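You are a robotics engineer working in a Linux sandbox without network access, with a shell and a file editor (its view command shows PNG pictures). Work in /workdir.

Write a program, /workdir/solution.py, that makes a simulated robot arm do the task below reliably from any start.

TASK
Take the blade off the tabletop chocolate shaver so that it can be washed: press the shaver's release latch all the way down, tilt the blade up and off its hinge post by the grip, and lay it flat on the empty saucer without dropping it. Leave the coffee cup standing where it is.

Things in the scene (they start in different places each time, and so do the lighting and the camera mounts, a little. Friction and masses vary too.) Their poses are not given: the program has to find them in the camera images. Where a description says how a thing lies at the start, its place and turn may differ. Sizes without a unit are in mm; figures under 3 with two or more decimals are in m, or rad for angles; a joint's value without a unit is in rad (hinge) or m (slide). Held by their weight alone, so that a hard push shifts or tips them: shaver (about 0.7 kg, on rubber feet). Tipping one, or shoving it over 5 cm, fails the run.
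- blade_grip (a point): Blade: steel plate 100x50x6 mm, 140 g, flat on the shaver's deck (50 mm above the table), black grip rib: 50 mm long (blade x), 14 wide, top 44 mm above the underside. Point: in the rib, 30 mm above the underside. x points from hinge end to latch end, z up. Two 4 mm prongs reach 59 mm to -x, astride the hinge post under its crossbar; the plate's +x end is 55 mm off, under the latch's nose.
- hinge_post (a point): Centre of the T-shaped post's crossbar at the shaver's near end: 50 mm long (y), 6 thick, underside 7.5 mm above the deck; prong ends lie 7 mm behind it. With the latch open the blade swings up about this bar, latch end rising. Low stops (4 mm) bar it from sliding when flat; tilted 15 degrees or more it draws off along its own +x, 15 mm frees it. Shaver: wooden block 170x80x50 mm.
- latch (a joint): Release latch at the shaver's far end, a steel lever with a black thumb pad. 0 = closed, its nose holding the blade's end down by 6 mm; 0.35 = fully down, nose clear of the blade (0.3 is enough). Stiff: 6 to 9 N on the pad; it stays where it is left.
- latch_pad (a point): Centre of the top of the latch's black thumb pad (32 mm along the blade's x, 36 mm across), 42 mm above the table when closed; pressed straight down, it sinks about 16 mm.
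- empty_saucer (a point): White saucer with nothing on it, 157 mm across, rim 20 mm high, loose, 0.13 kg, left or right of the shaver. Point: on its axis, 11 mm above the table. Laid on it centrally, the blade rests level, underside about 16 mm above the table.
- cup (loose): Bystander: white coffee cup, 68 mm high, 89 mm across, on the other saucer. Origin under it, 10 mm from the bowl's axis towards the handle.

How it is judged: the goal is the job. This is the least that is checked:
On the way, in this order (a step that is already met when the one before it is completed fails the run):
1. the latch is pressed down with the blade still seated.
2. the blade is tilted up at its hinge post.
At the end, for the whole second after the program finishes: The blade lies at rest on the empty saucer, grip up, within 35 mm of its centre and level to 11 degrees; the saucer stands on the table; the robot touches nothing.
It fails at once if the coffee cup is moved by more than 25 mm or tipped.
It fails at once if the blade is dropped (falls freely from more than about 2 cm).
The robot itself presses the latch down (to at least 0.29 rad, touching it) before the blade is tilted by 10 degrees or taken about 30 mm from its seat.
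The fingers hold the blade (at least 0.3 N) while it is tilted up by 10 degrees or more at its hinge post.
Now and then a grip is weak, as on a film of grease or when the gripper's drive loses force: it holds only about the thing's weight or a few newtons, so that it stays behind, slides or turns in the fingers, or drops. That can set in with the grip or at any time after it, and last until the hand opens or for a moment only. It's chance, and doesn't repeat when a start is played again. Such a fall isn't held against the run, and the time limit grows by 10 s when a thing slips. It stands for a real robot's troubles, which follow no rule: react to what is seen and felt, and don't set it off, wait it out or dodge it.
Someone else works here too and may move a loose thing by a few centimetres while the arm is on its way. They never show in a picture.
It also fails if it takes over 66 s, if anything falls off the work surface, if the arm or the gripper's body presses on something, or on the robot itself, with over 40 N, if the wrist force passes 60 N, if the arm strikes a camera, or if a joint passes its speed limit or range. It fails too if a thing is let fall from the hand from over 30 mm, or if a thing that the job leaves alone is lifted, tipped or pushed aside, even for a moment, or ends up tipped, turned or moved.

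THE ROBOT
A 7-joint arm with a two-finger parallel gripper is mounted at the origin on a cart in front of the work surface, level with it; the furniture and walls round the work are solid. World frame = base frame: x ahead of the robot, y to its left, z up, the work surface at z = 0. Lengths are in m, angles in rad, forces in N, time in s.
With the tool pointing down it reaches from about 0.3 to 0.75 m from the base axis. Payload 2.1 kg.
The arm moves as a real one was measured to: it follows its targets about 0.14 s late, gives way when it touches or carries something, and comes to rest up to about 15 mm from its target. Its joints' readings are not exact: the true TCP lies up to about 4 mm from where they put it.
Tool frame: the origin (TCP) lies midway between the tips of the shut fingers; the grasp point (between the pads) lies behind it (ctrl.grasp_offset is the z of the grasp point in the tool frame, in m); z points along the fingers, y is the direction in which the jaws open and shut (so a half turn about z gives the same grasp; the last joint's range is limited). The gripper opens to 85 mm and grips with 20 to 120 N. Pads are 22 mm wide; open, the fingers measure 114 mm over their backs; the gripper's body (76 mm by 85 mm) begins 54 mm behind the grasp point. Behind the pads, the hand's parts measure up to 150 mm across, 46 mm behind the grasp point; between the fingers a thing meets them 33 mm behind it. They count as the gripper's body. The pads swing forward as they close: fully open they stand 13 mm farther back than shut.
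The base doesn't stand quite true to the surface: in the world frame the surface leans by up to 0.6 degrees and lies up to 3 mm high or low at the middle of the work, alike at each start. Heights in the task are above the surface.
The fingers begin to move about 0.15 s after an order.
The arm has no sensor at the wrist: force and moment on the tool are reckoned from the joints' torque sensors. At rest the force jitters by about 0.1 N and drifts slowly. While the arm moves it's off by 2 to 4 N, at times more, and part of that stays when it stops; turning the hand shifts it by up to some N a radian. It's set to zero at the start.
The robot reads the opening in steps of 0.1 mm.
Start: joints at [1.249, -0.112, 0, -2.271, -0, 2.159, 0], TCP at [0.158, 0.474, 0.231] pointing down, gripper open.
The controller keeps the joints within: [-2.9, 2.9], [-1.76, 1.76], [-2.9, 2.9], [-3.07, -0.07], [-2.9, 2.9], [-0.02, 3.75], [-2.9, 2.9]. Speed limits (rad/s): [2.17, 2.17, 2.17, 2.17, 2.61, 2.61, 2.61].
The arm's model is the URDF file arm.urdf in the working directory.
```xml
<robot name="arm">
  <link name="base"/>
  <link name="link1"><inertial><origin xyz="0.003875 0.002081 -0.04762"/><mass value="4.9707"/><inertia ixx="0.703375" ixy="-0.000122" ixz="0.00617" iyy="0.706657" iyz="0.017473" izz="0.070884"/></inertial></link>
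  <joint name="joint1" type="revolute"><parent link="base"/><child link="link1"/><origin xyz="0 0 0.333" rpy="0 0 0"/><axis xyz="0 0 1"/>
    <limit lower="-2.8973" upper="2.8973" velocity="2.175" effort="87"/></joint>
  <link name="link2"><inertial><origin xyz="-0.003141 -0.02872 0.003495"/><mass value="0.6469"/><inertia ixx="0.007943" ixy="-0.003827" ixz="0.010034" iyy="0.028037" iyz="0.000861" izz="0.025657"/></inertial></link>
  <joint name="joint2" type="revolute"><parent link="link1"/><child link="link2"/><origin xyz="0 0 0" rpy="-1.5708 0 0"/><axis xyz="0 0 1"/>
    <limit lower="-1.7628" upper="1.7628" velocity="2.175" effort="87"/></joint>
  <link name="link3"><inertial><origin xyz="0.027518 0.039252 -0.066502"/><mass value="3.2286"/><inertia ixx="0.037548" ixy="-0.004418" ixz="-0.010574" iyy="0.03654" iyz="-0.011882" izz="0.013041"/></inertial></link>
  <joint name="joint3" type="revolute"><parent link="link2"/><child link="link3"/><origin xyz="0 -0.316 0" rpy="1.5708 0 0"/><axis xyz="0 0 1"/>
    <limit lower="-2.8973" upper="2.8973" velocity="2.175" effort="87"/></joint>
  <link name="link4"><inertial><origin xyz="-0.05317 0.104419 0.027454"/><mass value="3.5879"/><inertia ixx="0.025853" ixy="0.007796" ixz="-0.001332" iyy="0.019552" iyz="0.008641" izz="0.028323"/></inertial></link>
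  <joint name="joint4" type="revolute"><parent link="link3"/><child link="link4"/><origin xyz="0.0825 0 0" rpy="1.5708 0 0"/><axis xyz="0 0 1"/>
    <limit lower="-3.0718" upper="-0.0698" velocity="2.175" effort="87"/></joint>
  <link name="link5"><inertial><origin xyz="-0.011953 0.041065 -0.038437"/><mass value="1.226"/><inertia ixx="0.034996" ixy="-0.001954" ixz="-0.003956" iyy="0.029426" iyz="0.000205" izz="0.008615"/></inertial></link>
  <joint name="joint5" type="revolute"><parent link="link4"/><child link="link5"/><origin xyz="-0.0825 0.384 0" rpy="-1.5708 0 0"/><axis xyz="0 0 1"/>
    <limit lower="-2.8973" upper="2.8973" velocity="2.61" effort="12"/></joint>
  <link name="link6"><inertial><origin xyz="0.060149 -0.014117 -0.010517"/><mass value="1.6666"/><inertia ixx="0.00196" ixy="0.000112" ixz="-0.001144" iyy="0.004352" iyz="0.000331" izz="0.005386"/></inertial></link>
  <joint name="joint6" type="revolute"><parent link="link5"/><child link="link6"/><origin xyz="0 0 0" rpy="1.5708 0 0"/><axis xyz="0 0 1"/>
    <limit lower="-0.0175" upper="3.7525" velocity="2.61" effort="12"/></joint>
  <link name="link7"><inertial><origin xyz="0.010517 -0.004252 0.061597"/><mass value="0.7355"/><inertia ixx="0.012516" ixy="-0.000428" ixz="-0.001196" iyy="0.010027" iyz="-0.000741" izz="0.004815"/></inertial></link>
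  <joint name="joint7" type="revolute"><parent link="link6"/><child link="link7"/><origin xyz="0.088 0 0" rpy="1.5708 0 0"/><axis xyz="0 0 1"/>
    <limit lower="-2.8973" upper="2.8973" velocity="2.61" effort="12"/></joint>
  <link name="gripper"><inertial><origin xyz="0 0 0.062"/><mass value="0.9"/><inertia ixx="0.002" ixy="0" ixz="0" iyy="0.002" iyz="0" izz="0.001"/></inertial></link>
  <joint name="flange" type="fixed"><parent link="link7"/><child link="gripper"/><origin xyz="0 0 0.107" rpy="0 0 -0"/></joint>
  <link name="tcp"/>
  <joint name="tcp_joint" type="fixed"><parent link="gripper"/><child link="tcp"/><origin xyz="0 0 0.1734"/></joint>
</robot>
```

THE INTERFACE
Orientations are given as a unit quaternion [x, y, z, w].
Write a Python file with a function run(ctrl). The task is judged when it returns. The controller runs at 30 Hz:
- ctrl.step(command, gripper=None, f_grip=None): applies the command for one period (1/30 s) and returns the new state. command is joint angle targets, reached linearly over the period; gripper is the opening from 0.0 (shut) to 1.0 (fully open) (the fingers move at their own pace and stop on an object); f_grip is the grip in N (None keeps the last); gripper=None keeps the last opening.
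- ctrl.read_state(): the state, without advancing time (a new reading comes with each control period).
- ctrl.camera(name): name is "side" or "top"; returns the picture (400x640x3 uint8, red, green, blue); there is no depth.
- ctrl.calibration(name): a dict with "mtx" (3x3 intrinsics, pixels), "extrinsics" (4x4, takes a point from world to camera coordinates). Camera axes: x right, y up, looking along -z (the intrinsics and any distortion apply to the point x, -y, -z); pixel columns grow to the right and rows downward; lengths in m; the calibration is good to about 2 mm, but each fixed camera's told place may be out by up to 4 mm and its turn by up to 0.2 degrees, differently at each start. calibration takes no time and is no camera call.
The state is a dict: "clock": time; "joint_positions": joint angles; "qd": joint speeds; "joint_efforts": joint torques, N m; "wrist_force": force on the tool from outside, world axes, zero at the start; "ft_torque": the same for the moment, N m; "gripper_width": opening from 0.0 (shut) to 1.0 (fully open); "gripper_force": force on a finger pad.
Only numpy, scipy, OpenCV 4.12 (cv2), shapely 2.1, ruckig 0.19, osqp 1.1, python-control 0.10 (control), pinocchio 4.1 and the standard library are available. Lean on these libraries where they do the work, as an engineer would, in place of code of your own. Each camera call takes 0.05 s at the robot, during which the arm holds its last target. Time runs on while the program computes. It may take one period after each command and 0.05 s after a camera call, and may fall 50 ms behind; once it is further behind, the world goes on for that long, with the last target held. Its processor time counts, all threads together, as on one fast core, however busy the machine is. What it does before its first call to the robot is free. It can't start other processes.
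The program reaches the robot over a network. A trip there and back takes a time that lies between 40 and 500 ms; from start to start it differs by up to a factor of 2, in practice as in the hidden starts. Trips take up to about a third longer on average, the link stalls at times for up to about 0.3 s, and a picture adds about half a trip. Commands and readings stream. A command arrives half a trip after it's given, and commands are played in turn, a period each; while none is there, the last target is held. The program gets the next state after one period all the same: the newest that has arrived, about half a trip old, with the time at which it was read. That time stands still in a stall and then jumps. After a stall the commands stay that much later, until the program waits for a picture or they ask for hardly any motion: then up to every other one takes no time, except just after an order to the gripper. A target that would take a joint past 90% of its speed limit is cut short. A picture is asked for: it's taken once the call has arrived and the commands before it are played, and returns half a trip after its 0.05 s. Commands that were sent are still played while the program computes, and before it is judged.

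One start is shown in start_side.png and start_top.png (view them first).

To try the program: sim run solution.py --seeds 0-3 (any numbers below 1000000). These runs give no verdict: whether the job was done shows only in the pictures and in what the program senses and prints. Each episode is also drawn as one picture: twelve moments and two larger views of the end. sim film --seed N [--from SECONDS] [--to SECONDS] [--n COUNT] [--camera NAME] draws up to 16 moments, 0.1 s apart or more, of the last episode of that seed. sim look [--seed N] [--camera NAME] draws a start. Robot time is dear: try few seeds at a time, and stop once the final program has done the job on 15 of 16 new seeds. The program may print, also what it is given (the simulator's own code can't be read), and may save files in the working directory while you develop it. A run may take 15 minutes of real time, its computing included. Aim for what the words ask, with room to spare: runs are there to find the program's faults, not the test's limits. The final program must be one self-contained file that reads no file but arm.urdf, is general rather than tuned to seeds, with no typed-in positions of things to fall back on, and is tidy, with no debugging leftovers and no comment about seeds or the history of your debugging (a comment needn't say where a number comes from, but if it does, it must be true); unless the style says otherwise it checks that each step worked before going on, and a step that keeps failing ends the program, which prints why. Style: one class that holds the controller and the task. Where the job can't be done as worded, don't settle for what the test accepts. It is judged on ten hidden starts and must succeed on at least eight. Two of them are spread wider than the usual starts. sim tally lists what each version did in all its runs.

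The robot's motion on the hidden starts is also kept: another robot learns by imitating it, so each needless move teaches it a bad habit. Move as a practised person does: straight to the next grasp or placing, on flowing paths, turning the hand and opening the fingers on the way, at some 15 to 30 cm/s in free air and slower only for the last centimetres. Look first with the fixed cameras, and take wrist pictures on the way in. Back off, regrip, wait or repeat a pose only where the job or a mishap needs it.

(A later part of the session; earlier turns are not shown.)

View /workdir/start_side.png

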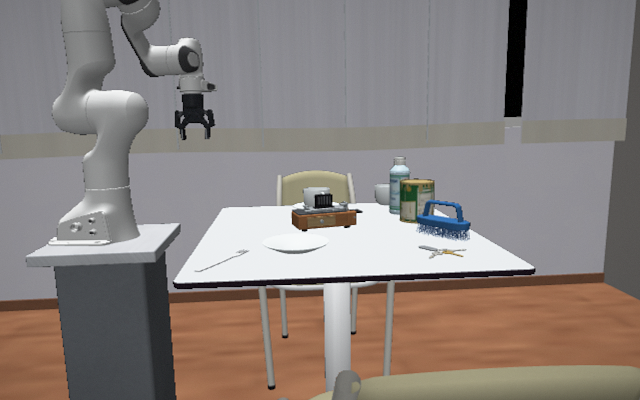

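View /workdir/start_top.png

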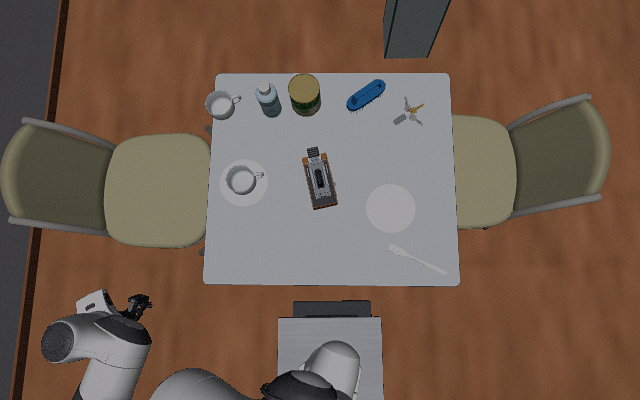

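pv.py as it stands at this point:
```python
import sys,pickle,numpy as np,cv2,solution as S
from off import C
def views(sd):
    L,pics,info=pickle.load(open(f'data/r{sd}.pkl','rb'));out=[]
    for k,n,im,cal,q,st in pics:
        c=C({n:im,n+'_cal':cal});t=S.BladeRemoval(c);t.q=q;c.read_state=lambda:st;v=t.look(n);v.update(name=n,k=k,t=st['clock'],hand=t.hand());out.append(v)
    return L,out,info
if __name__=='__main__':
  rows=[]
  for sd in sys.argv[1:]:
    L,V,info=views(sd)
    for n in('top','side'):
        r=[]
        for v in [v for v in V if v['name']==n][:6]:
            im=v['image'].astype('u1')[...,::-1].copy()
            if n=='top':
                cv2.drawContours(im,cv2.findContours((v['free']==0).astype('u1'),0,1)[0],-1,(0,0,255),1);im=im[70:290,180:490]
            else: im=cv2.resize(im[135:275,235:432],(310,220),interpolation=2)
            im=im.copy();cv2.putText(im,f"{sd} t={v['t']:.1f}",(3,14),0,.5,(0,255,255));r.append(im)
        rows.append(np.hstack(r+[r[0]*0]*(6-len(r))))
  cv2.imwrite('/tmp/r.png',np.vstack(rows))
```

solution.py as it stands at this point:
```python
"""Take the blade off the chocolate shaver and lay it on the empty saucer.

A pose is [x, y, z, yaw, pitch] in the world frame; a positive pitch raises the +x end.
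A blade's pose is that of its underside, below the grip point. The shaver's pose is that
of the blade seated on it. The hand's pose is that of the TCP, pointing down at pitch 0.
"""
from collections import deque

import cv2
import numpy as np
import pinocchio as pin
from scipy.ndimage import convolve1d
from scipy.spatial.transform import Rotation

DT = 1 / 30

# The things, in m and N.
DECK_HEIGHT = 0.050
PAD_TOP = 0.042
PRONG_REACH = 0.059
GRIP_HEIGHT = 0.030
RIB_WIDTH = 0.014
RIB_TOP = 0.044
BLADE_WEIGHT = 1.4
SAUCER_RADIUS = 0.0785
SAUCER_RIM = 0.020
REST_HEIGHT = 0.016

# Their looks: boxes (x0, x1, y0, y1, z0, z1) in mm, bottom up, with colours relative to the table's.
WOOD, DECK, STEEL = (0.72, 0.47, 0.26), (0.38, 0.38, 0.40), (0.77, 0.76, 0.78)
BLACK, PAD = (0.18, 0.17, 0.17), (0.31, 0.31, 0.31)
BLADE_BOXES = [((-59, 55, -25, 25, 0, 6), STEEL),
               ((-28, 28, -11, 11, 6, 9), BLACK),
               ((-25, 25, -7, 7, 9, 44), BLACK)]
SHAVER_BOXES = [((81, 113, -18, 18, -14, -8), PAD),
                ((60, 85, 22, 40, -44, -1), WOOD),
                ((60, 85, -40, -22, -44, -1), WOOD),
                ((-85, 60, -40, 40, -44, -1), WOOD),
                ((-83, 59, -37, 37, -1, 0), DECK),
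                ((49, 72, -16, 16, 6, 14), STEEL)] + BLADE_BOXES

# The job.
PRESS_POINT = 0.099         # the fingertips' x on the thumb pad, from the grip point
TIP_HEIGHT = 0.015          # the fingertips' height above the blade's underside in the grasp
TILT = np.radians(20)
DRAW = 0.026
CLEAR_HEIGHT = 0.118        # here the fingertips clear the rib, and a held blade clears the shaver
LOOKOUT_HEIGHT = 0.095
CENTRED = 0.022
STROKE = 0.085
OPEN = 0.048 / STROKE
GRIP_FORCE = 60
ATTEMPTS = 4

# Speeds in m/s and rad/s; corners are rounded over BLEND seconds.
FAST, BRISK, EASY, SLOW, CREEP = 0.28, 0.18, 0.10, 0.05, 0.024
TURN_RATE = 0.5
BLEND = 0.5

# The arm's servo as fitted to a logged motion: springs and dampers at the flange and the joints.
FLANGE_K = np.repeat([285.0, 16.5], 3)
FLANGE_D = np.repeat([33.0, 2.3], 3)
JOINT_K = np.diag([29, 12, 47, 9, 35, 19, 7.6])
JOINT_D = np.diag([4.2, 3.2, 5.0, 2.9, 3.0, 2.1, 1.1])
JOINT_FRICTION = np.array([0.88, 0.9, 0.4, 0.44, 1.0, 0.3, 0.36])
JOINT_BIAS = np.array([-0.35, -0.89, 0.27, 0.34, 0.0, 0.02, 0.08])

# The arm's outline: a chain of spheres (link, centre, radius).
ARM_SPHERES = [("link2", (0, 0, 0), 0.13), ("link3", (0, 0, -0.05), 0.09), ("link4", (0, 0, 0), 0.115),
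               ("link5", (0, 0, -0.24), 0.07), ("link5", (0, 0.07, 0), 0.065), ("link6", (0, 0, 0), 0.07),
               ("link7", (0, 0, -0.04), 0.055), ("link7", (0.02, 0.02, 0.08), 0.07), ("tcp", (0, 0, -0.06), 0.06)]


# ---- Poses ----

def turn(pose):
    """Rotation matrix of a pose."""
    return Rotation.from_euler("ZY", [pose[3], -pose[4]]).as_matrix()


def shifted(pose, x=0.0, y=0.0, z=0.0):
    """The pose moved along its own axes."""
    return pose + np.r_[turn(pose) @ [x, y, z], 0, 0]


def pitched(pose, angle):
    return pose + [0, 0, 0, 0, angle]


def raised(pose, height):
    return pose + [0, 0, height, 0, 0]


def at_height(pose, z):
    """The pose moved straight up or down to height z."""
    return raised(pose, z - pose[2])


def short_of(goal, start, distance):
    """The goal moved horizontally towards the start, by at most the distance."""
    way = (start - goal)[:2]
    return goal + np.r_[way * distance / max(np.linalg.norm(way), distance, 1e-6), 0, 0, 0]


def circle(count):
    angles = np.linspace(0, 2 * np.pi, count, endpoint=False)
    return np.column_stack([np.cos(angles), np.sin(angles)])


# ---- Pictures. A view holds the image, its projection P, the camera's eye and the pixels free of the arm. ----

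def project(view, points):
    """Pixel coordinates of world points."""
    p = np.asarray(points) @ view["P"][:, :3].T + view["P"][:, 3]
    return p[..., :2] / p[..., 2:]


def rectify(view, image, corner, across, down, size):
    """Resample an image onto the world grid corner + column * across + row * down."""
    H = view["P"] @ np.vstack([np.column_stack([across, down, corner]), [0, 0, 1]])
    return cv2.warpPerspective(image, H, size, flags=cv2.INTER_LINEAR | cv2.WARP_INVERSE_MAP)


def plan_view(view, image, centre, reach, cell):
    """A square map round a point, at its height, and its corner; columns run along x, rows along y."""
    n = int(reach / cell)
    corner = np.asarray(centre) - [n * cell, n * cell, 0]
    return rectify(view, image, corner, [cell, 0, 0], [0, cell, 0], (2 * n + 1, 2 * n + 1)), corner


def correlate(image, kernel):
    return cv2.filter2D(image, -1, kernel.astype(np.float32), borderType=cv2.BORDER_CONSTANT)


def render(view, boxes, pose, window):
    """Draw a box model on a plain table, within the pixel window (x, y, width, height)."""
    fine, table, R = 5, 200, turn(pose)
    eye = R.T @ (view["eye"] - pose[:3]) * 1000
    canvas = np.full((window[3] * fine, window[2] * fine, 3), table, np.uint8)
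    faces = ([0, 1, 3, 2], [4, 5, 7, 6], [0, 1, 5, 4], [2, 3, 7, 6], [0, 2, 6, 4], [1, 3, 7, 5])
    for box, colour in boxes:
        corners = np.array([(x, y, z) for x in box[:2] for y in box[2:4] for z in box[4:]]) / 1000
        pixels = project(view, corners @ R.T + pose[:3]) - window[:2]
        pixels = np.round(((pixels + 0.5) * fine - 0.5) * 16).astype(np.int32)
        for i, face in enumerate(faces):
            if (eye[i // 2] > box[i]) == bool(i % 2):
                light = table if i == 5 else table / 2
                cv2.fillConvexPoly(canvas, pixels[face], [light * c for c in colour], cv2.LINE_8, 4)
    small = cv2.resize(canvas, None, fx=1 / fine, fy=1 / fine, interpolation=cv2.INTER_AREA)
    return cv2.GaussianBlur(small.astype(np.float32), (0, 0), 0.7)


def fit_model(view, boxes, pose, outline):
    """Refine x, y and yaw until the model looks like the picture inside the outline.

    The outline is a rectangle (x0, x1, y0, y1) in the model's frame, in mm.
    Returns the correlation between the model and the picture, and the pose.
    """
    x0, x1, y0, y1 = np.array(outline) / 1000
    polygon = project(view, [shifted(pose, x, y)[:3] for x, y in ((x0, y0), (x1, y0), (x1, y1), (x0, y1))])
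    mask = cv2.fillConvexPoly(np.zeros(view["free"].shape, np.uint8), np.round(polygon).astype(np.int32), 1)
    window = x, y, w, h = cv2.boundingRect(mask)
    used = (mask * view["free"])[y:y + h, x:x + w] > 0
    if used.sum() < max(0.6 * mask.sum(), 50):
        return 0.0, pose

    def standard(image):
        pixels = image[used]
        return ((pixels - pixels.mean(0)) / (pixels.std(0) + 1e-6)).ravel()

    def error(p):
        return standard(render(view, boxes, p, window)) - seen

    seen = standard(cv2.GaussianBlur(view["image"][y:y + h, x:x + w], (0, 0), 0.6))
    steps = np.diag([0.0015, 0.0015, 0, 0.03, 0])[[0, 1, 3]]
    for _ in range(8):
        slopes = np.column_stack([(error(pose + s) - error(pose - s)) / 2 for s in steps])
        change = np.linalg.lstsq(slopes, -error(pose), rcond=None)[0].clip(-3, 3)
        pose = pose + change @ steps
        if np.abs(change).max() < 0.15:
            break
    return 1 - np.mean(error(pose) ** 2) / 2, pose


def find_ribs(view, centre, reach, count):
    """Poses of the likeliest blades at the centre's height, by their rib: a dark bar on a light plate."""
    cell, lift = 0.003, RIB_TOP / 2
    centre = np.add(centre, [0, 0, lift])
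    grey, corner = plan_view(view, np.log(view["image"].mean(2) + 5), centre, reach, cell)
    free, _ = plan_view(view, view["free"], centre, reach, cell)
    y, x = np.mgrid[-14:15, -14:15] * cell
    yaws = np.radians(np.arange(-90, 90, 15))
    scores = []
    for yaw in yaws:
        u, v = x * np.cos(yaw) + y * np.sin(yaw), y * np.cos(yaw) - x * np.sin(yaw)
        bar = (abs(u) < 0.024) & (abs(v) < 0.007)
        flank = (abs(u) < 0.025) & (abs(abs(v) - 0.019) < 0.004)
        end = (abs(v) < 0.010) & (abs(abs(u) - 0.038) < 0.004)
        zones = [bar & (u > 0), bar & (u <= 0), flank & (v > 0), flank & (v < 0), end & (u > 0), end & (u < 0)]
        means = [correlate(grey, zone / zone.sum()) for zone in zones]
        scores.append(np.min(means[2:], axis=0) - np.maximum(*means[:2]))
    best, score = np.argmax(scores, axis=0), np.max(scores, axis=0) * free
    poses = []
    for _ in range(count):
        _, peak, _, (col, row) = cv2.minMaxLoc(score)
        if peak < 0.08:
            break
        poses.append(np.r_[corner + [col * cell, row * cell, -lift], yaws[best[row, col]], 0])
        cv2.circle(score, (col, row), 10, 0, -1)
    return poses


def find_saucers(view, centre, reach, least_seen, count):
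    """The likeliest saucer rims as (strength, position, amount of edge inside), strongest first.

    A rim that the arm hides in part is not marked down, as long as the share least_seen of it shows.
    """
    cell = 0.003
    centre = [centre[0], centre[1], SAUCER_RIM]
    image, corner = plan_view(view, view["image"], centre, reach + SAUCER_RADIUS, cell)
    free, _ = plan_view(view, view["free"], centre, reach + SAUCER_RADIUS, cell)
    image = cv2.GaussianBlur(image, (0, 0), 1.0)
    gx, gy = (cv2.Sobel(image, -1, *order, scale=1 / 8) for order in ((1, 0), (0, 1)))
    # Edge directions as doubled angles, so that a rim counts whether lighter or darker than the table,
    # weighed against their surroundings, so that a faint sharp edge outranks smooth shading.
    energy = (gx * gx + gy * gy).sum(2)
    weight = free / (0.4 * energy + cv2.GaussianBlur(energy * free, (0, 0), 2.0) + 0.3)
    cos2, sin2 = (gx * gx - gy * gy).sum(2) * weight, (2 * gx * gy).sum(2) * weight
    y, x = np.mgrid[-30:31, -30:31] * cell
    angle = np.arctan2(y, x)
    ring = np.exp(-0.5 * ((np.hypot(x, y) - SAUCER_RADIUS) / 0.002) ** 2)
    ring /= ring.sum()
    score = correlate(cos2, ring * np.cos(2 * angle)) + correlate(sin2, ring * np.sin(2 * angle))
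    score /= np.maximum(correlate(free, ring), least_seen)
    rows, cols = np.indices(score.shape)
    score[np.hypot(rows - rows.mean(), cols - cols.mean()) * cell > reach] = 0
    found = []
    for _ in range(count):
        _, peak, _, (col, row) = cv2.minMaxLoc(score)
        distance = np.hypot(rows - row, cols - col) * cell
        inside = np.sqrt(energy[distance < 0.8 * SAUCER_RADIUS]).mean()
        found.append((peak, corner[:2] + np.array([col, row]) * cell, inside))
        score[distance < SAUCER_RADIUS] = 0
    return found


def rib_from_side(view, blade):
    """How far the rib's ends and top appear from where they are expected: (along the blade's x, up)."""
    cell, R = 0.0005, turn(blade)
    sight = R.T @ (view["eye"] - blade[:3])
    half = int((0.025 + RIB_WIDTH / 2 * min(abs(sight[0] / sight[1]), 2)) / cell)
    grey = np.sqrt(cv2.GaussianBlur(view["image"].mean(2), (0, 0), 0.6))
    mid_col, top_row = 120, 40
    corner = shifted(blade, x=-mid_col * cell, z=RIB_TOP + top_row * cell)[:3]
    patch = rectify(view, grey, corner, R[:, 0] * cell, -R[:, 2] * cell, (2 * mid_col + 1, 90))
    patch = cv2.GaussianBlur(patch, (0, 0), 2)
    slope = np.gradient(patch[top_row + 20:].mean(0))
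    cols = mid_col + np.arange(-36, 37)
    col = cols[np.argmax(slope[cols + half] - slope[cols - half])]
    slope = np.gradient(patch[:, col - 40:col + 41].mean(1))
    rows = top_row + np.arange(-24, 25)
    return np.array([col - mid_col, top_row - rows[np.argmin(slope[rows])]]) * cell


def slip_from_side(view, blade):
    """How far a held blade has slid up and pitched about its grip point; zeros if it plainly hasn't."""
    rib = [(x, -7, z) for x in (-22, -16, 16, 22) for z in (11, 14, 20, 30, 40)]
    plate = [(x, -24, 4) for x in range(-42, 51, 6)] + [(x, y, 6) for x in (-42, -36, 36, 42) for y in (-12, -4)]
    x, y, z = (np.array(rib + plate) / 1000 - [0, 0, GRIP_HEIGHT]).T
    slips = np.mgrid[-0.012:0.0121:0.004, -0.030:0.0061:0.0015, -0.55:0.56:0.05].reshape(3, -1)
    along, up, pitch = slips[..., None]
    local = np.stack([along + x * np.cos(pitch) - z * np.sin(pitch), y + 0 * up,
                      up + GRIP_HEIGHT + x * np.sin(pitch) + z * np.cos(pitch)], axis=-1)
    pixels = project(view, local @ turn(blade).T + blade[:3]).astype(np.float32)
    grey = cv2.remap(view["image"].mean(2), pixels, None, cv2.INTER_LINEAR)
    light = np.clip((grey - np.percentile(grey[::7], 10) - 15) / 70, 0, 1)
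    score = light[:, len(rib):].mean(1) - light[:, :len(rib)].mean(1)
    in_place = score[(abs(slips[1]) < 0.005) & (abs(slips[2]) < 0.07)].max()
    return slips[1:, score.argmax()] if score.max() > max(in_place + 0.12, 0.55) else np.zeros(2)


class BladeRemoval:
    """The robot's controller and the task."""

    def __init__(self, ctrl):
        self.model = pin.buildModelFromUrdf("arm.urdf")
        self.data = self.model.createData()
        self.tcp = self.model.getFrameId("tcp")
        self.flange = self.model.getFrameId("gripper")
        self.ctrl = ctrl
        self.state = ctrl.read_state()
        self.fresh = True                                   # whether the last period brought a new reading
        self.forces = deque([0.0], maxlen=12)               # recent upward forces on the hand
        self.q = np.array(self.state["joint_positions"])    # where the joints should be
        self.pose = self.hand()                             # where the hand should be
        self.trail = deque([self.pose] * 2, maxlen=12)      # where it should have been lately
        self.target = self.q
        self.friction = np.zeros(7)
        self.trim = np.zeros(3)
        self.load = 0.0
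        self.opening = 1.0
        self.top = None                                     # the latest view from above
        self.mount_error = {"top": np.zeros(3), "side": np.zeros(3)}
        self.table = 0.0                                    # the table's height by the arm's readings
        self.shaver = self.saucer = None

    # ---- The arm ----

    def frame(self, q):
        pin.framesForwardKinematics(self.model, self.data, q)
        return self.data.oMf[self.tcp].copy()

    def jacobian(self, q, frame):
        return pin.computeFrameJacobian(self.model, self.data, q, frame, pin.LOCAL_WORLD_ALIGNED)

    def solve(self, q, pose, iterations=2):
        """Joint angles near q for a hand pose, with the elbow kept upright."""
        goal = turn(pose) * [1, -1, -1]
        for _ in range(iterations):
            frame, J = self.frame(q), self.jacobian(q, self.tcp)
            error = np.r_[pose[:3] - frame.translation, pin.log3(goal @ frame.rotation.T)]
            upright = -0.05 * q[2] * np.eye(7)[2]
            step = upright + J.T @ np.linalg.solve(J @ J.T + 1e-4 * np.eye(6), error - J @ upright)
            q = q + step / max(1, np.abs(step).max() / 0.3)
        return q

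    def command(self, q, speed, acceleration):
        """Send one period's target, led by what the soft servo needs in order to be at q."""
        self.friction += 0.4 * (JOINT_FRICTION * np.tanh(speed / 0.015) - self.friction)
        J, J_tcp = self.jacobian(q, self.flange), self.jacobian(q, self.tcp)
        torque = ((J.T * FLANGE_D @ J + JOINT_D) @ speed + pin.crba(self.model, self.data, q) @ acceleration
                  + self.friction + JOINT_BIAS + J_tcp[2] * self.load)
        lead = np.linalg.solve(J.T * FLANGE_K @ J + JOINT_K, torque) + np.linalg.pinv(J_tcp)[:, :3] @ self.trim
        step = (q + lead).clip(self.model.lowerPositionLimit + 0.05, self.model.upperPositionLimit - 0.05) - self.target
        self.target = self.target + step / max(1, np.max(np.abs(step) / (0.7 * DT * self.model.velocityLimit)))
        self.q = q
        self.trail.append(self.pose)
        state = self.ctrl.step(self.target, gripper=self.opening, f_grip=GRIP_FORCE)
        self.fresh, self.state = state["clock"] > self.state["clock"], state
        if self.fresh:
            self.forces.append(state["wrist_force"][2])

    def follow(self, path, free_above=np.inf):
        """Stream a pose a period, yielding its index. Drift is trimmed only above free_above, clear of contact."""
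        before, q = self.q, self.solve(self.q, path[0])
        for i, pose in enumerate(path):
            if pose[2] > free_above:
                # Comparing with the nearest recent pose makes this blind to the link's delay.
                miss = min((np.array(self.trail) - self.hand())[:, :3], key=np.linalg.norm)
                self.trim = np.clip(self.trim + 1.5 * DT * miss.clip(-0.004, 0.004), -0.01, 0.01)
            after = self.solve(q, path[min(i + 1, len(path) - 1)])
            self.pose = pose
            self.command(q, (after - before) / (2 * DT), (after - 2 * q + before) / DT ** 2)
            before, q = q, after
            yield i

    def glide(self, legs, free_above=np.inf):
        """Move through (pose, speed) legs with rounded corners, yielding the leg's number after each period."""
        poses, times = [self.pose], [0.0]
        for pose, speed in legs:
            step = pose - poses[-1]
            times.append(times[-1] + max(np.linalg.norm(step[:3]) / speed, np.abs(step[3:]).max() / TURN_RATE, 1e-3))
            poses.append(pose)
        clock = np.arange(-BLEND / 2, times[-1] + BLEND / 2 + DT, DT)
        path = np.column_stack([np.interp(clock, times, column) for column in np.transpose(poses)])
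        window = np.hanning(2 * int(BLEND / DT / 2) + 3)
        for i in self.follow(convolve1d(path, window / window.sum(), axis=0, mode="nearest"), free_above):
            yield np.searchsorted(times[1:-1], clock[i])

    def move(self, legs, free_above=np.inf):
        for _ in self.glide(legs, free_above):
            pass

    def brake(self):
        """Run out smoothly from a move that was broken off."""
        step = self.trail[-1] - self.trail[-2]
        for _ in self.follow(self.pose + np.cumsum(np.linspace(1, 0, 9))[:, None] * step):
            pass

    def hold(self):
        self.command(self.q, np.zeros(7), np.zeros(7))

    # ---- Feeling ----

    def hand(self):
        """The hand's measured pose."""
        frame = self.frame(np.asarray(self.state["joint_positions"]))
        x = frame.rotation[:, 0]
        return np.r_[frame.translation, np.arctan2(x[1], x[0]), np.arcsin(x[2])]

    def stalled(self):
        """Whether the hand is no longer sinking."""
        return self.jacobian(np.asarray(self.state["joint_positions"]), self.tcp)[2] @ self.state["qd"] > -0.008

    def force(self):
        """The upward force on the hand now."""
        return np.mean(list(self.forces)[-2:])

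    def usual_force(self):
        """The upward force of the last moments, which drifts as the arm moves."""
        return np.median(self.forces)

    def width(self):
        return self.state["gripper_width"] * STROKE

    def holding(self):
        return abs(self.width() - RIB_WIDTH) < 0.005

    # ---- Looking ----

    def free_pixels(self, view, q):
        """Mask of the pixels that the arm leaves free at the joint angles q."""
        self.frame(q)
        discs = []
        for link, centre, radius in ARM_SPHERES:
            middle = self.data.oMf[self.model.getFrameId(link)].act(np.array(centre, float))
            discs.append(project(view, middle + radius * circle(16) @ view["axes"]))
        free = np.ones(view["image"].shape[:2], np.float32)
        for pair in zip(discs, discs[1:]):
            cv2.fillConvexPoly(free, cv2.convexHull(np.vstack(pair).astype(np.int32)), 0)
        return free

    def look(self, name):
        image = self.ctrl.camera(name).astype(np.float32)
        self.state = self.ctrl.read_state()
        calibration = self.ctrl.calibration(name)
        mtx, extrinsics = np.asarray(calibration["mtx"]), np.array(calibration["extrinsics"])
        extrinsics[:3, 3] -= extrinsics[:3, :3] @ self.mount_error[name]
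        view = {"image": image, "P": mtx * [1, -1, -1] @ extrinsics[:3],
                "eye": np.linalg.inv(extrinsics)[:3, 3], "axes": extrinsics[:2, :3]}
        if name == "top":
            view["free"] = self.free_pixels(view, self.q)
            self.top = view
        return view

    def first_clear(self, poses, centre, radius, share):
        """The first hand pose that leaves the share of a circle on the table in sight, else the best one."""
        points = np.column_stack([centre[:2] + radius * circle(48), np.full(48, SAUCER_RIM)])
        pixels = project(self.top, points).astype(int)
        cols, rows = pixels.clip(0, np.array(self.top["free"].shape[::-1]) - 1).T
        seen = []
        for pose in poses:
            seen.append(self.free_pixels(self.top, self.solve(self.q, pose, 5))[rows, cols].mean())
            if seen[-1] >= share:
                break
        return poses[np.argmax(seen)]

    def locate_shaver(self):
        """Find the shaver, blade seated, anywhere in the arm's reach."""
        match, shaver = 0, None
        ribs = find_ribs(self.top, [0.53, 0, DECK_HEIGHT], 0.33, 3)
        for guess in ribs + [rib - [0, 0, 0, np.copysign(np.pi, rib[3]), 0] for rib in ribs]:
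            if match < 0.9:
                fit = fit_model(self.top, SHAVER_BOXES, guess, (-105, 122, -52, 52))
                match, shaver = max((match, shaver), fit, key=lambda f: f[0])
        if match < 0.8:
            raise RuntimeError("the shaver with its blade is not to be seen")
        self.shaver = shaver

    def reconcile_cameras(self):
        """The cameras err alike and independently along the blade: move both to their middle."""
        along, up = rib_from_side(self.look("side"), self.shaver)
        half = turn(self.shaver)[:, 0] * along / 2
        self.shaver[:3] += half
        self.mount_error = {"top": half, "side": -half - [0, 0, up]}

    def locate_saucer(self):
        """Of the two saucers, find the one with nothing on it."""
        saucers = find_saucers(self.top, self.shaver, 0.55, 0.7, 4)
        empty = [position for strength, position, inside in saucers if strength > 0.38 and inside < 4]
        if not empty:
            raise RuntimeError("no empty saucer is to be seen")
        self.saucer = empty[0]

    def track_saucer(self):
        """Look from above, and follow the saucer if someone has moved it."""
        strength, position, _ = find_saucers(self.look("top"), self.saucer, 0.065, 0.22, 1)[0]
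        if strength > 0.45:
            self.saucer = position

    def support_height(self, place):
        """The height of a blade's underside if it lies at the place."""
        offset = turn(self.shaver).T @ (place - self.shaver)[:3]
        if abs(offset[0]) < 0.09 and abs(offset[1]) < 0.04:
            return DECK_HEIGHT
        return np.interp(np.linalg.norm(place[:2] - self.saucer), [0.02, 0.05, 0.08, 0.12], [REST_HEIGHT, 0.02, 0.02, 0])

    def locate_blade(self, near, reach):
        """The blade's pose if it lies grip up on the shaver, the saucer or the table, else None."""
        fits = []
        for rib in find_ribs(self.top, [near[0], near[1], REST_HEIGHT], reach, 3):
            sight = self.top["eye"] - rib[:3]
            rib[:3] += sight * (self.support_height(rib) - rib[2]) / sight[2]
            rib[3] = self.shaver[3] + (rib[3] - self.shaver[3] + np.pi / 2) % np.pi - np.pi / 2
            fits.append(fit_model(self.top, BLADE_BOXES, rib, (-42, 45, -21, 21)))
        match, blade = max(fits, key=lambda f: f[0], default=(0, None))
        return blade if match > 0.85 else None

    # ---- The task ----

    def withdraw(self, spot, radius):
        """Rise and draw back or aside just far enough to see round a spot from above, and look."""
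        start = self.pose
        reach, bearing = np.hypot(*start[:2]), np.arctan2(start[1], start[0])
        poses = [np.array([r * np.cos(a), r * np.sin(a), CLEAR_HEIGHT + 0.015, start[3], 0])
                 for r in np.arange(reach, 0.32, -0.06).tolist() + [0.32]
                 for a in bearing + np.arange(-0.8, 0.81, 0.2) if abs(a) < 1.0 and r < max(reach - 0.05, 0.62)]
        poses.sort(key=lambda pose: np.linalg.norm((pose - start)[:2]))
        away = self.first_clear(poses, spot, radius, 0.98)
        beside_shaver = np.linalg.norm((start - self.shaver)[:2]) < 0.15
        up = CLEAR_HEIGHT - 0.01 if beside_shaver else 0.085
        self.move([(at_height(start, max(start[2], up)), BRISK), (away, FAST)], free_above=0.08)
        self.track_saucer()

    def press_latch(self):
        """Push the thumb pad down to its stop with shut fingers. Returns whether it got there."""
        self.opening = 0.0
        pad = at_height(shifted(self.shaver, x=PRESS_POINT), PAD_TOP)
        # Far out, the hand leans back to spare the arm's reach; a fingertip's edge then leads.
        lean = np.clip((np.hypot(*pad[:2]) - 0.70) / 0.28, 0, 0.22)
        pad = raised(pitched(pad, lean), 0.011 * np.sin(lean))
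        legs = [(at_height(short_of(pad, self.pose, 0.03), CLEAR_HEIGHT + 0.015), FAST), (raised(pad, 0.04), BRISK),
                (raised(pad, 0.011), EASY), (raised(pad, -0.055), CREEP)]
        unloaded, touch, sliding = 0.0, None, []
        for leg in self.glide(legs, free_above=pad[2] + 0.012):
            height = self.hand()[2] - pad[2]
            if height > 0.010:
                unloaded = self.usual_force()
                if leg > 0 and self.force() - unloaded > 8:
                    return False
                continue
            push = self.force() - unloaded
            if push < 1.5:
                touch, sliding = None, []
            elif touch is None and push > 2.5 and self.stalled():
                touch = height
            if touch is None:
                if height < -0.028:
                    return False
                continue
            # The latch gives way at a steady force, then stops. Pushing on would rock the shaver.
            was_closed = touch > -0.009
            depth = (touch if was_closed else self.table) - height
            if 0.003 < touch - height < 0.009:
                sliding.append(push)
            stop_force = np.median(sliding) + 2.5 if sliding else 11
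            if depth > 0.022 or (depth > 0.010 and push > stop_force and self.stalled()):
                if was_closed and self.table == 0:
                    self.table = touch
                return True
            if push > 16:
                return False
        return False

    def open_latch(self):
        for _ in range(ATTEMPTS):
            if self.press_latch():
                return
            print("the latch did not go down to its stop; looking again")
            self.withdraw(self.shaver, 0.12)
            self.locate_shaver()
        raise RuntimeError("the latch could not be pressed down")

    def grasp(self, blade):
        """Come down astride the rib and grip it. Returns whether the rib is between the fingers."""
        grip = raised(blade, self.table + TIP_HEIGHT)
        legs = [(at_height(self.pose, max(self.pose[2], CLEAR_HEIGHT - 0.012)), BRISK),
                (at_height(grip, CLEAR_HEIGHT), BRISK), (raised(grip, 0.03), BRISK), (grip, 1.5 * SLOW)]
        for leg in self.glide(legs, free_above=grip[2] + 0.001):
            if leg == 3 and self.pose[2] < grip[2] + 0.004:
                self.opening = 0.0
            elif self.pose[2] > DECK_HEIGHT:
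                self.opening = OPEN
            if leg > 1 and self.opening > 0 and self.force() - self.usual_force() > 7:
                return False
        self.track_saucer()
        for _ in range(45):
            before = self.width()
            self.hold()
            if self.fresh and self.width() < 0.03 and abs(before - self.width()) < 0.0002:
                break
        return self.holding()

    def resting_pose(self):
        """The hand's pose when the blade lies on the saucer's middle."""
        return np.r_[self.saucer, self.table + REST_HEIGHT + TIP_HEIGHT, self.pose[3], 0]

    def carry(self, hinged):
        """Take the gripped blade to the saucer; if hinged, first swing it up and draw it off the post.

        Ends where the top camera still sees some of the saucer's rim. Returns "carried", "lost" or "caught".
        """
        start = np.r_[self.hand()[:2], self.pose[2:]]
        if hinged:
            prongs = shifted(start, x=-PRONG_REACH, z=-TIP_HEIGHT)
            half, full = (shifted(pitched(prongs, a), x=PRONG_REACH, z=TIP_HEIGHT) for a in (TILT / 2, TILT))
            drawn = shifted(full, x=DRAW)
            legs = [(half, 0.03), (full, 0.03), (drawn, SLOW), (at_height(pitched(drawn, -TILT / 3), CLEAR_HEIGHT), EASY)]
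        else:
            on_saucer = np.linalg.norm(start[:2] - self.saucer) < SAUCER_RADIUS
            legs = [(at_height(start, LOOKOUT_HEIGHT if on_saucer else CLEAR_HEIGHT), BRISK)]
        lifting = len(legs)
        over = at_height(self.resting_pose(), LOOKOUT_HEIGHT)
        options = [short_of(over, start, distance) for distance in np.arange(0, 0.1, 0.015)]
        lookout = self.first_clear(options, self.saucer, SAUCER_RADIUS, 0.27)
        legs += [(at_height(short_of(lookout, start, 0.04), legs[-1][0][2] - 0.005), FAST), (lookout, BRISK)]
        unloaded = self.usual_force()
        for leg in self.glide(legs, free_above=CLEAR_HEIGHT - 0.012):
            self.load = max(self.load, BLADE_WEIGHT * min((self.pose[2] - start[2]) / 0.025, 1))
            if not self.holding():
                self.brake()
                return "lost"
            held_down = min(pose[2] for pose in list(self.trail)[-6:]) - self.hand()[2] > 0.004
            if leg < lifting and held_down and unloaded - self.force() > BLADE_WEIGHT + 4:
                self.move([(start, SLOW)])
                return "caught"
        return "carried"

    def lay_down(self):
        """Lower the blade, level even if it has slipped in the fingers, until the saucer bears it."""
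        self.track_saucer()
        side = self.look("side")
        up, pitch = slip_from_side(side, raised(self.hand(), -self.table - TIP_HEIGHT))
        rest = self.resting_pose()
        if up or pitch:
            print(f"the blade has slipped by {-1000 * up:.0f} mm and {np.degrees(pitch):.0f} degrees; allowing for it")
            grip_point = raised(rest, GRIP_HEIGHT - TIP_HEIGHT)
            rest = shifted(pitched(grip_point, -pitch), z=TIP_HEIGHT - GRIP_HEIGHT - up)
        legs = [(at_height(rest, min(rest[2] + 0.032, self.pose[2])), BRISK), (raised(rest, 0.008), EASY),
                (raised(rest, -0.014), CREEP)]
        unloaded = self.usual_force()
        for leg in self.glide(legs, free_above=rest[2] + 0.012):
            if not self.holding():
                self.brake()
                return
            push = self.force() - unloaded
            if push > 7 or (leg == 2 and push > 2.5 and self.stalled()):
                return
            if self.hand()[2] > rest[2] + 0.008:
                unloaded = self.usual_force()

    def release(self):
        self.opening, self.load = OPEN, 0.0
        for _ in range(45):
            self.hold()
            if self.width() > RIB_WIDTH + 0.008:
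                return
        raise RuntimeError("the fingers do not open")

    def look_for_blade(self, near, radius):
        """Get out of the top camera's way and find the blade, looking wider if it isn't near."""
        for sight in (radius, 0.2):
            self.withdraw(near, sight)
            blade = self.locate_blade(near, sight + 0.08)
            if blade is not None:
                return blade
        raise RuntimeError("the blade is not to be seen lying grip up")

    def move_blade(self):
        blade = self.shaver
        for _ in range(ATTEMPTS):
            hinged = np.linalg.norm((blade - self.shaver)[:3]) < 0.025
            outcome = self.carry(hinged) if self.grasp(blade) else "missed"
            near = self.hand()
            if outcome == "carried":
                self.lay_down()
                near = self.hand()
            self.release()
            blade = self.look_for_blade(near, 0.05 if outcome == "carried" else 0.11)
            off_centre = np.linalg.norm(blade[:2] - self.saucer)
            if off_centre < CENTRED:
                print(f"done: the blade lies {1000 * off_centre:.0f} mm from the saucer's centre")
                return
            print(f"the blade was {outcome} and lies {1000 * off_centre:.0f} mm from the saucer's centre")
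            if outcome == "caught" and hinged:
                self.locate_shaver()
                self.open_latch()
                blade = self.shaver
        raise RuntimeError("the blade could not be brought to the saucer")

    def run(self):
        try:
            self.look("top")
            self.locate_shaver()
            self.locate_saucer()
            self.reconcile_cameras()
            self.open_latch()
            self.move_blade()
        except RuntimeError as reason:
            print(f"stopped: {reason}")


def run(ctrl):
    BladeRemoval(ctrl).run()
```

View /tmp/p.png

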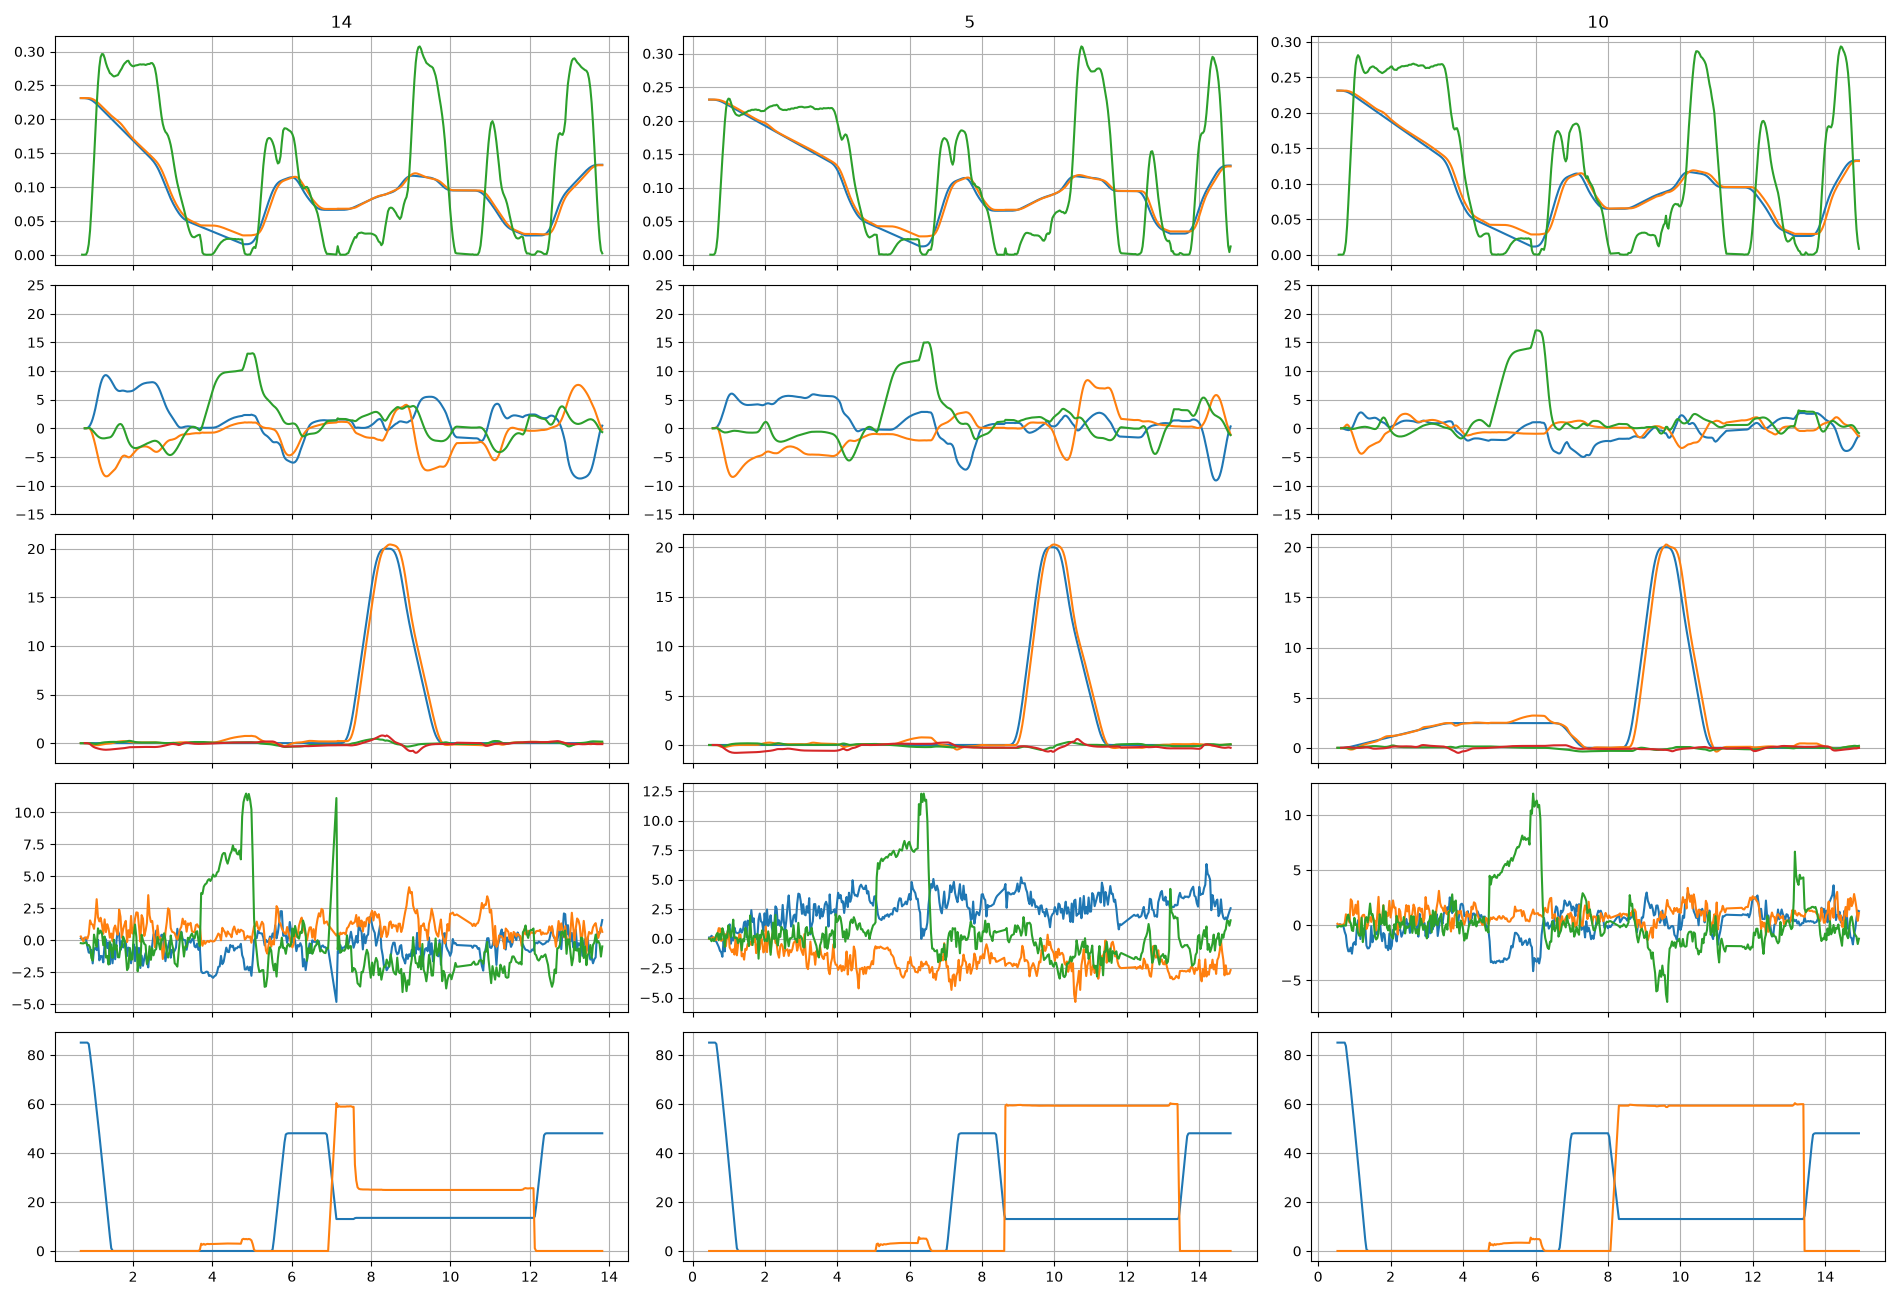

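```bash
cd /workdir; sim film --seed 10 --from 8.8 --to 10.3 --n 12 --camera side
```

```text
picture: /workdir/pics/part_1_10.png
```

View /workdir/pics/part_1_10.png

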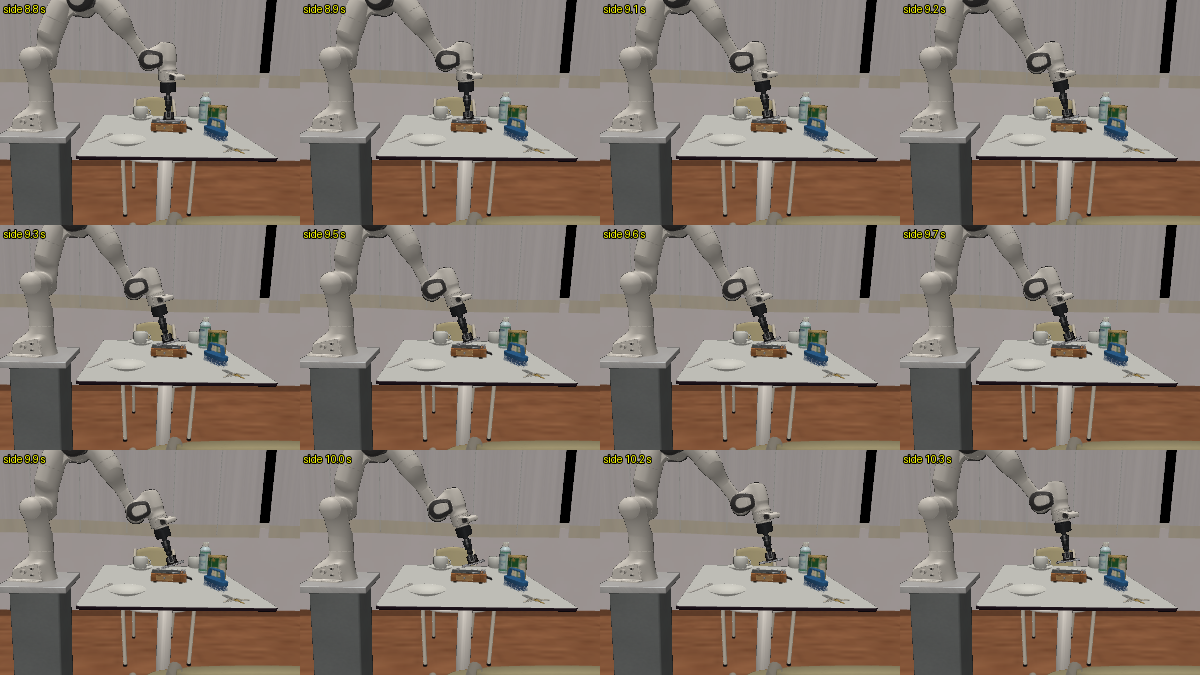

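```bash
cd /workdir; python3 - <<'E'
s=open('solution.py').read()
s=s.replace("PRONG_REACH = 0.059\n","")
s=s.replace("TILT = np.radians(20)\n","PIVOT = 0.054               # just short of the prongs' ends, so that they stay on the deck in the swing\nTILT = np.radians(19)\n")
s=s.replace("PRONG_REACH","PIVOT")
s=s.replace("TURN_RATE = 0.5","TURN_RATES = (0.8, 0.5)     # yaw, pitch")
s=s.replace("""            times.append(times[-1] + max(np.linalg.norm(step[:3]) / speed, np.abs(step[3:]).max() / TURN_RATE, 1e-3))""","""            times.append(times[-1] + max(np.linalg.norm(step[:3]) / speed, *np.abs(step[3:]) / TURN_RATES, 1e-3))""")
s=s.replace("""            self.load = max(self.load, BLADE_WEIGHT * min((self.pose[2] - start[2]) / 0.025, 1))
""","""            if leg >= lifting - 1:
                self.load += 0.2 * (BLADE_WEIGHT - self.load)
""")
open('solution.py','w').write(s)
E
mkdir -p looks; time (for i in $(seq 100 159); do sim look --seed $i --camera top >/dev/null; mv pics/look_$i.png looks/; done)
cat > t4.py <<'E'
from pv import *
import glob
d=pickle.load(open('data/s6.pkl','rb'));out=[]
for f in sorted(glob.glob('looks/*.png')):
    d['top']=cv2.imread(f)[...,::-1].copy();t=S.BladeRemoval(C(d));t.look('top')
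    try: t.locate_shaver()
    except RuntimeError as e: print(f,e);continue
    m=S.fit_model(t.top,S.SHAVER_BOXES,t.shaver,(-105,122,-52,52))[0]
    r=S.find_saucers(t.top,t.shaver,.55,.7,4);e=[(round(a,2),b.round(2).tolist(),round(float(c),1)) for a,b,c in r if c<4]
    print(f[-7:-4],round(m,2),t.shaver[[0,1,3]].round(2),e,[round(float(c),1) for a,b,c in r[:2] if c>=4])
E
python3 t4.py
```

```text
mv: cannot stat 'pics/look_100.png': No such file or directory
mv: cannot stat 'pics/look_101.png': No such file or directory
mv: cannot stat 'pics/look_102.png': No such file or directory
mv: cannot stat 'pics/look_103.png': No such file or directory
mv: cannot stat 'pics/look_104.png': No such file or directory
mv: cannot stat 'pics/look_105.png': No such file or directory
mv: cannot stat 'pics/look_106.png': No such file or directory
mv: cannot stat 'pics/look_107.png': No such file or directory
mv: cannot stat 'pics/look_108.png': No such file or directory
mv: cannot stat 'pics/look_109.png': No such file or directory
mv: cannot stat 'pics/look_110.png': No such file or directory
mv: cannot stat 'pics/look_111.png': No such file or directory
mv: cannot stat 'pics/look_112.png': No such file or directory
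mv: cannot stat 'pics/look_113.png': No such file or directory
mv: cannot stat 'pics/look_114.png': No such file or directory
mv: cannot stat 'pics/look_115.png': No such file or directory
mv: cannot stat 'pics/look_116.png': No such file or directory
mv: cannot stat 'pics/look_117.png': No such file or directory
mv: cannot stat 'pics/look_118.png': No such file or directory
mv: cannot stat 'pics/look_119.png': No such file or directory
mv: cannot stat 'pics/look_120.png': No such file or directory
mv: cannot stat 'pics/look_121.png': No such file or directory
mv: cannot stat 'pics/look_122.png': No such file or directory
mv: cannot stat 'pics/look_123.png': No such file or directory
mv: cannot stat 'pics/look_124.png': No such file or directory
mv: cannot stat 'pics/look_125.png': No such file or directory
mv: cannot stat 'pics/look_126.png': No such file or directory
mv: cannot stat 'pics/look_127.png': No such file or directory
mv: cannot stat 'pics/look_128.png': No such file or directory
mv: cannot stat 'pics/look_129.png': No such file or directory
mv: cannot stat 'pics/look_130.png': No such file or directory
mv: cannot stat 'pics/look_131.png': No such file or directory
mv: cannot stat 'pics/look_132.png': No such file or directory
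mv: cannot stat 'pics/look_133.png': No such file or directory
mv: cannot stat 'pics/look_134.png': No such file or directory
mv: cannot stat 'pics/look_135.png': No such file or directory
mv: cannot stat 'pics/look_136.png': No such file or directory
mv: cannot stat 'pics/look_137.png': No such file or directory
mv: cannot stat 'pics/look_138.png': No such file or directory
mv: cannot stat 'pics/look_139.png': No such file or directory
mv: cannot stat 'pics/look_140.png': No such file or directory
mv: cannot stat 'pics/look_141.png': No such file or directory
mv: cannot stat 'pics/look_142.png': No such file or directory
mv: cannot stat 'pics/look_143.png': No such file or directory
mv: cannot stat 'pics/look_144.png': No such file or directory
mv: cannot stat 'pics/look_145.png': No such file or directory
mv: cannot stat 'pics/look_146.png': No such file or directory
mv: cannot stat 'pics/look_147.png': No such file or directory
mv: cannot stat 'pics/look_148.png': No such file or directory
mv: cannot stat 'pics/look_149.png': No such file or directory
mv: cannot stat 'pics/look_150.png': No such file or directory
mv: cannot stat 'pics/look_151.png': No such file or directory
mv: cannot stat 'pics/look_152.png': No such file or directory
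mv: cannot stat 'pics/look_153.png': No such file or directory
mv: cannot stat 'pics/look_154.png': No such file or directory
mv: cannot stat 'pics/look_155.png': No such file or directory
mv: cannot stat 'pics/look_156.png': No such file or directory
mv: cannot stat 'pics/look_157.png': No such file or directory
mv: cannot stat 'pics/look_158.png': No such file or directory
mv: cannot stat 'pics/look_159.png': No such file or directory

real	6m6.897s
user	0m2.483s
sys	0m0.616s
```

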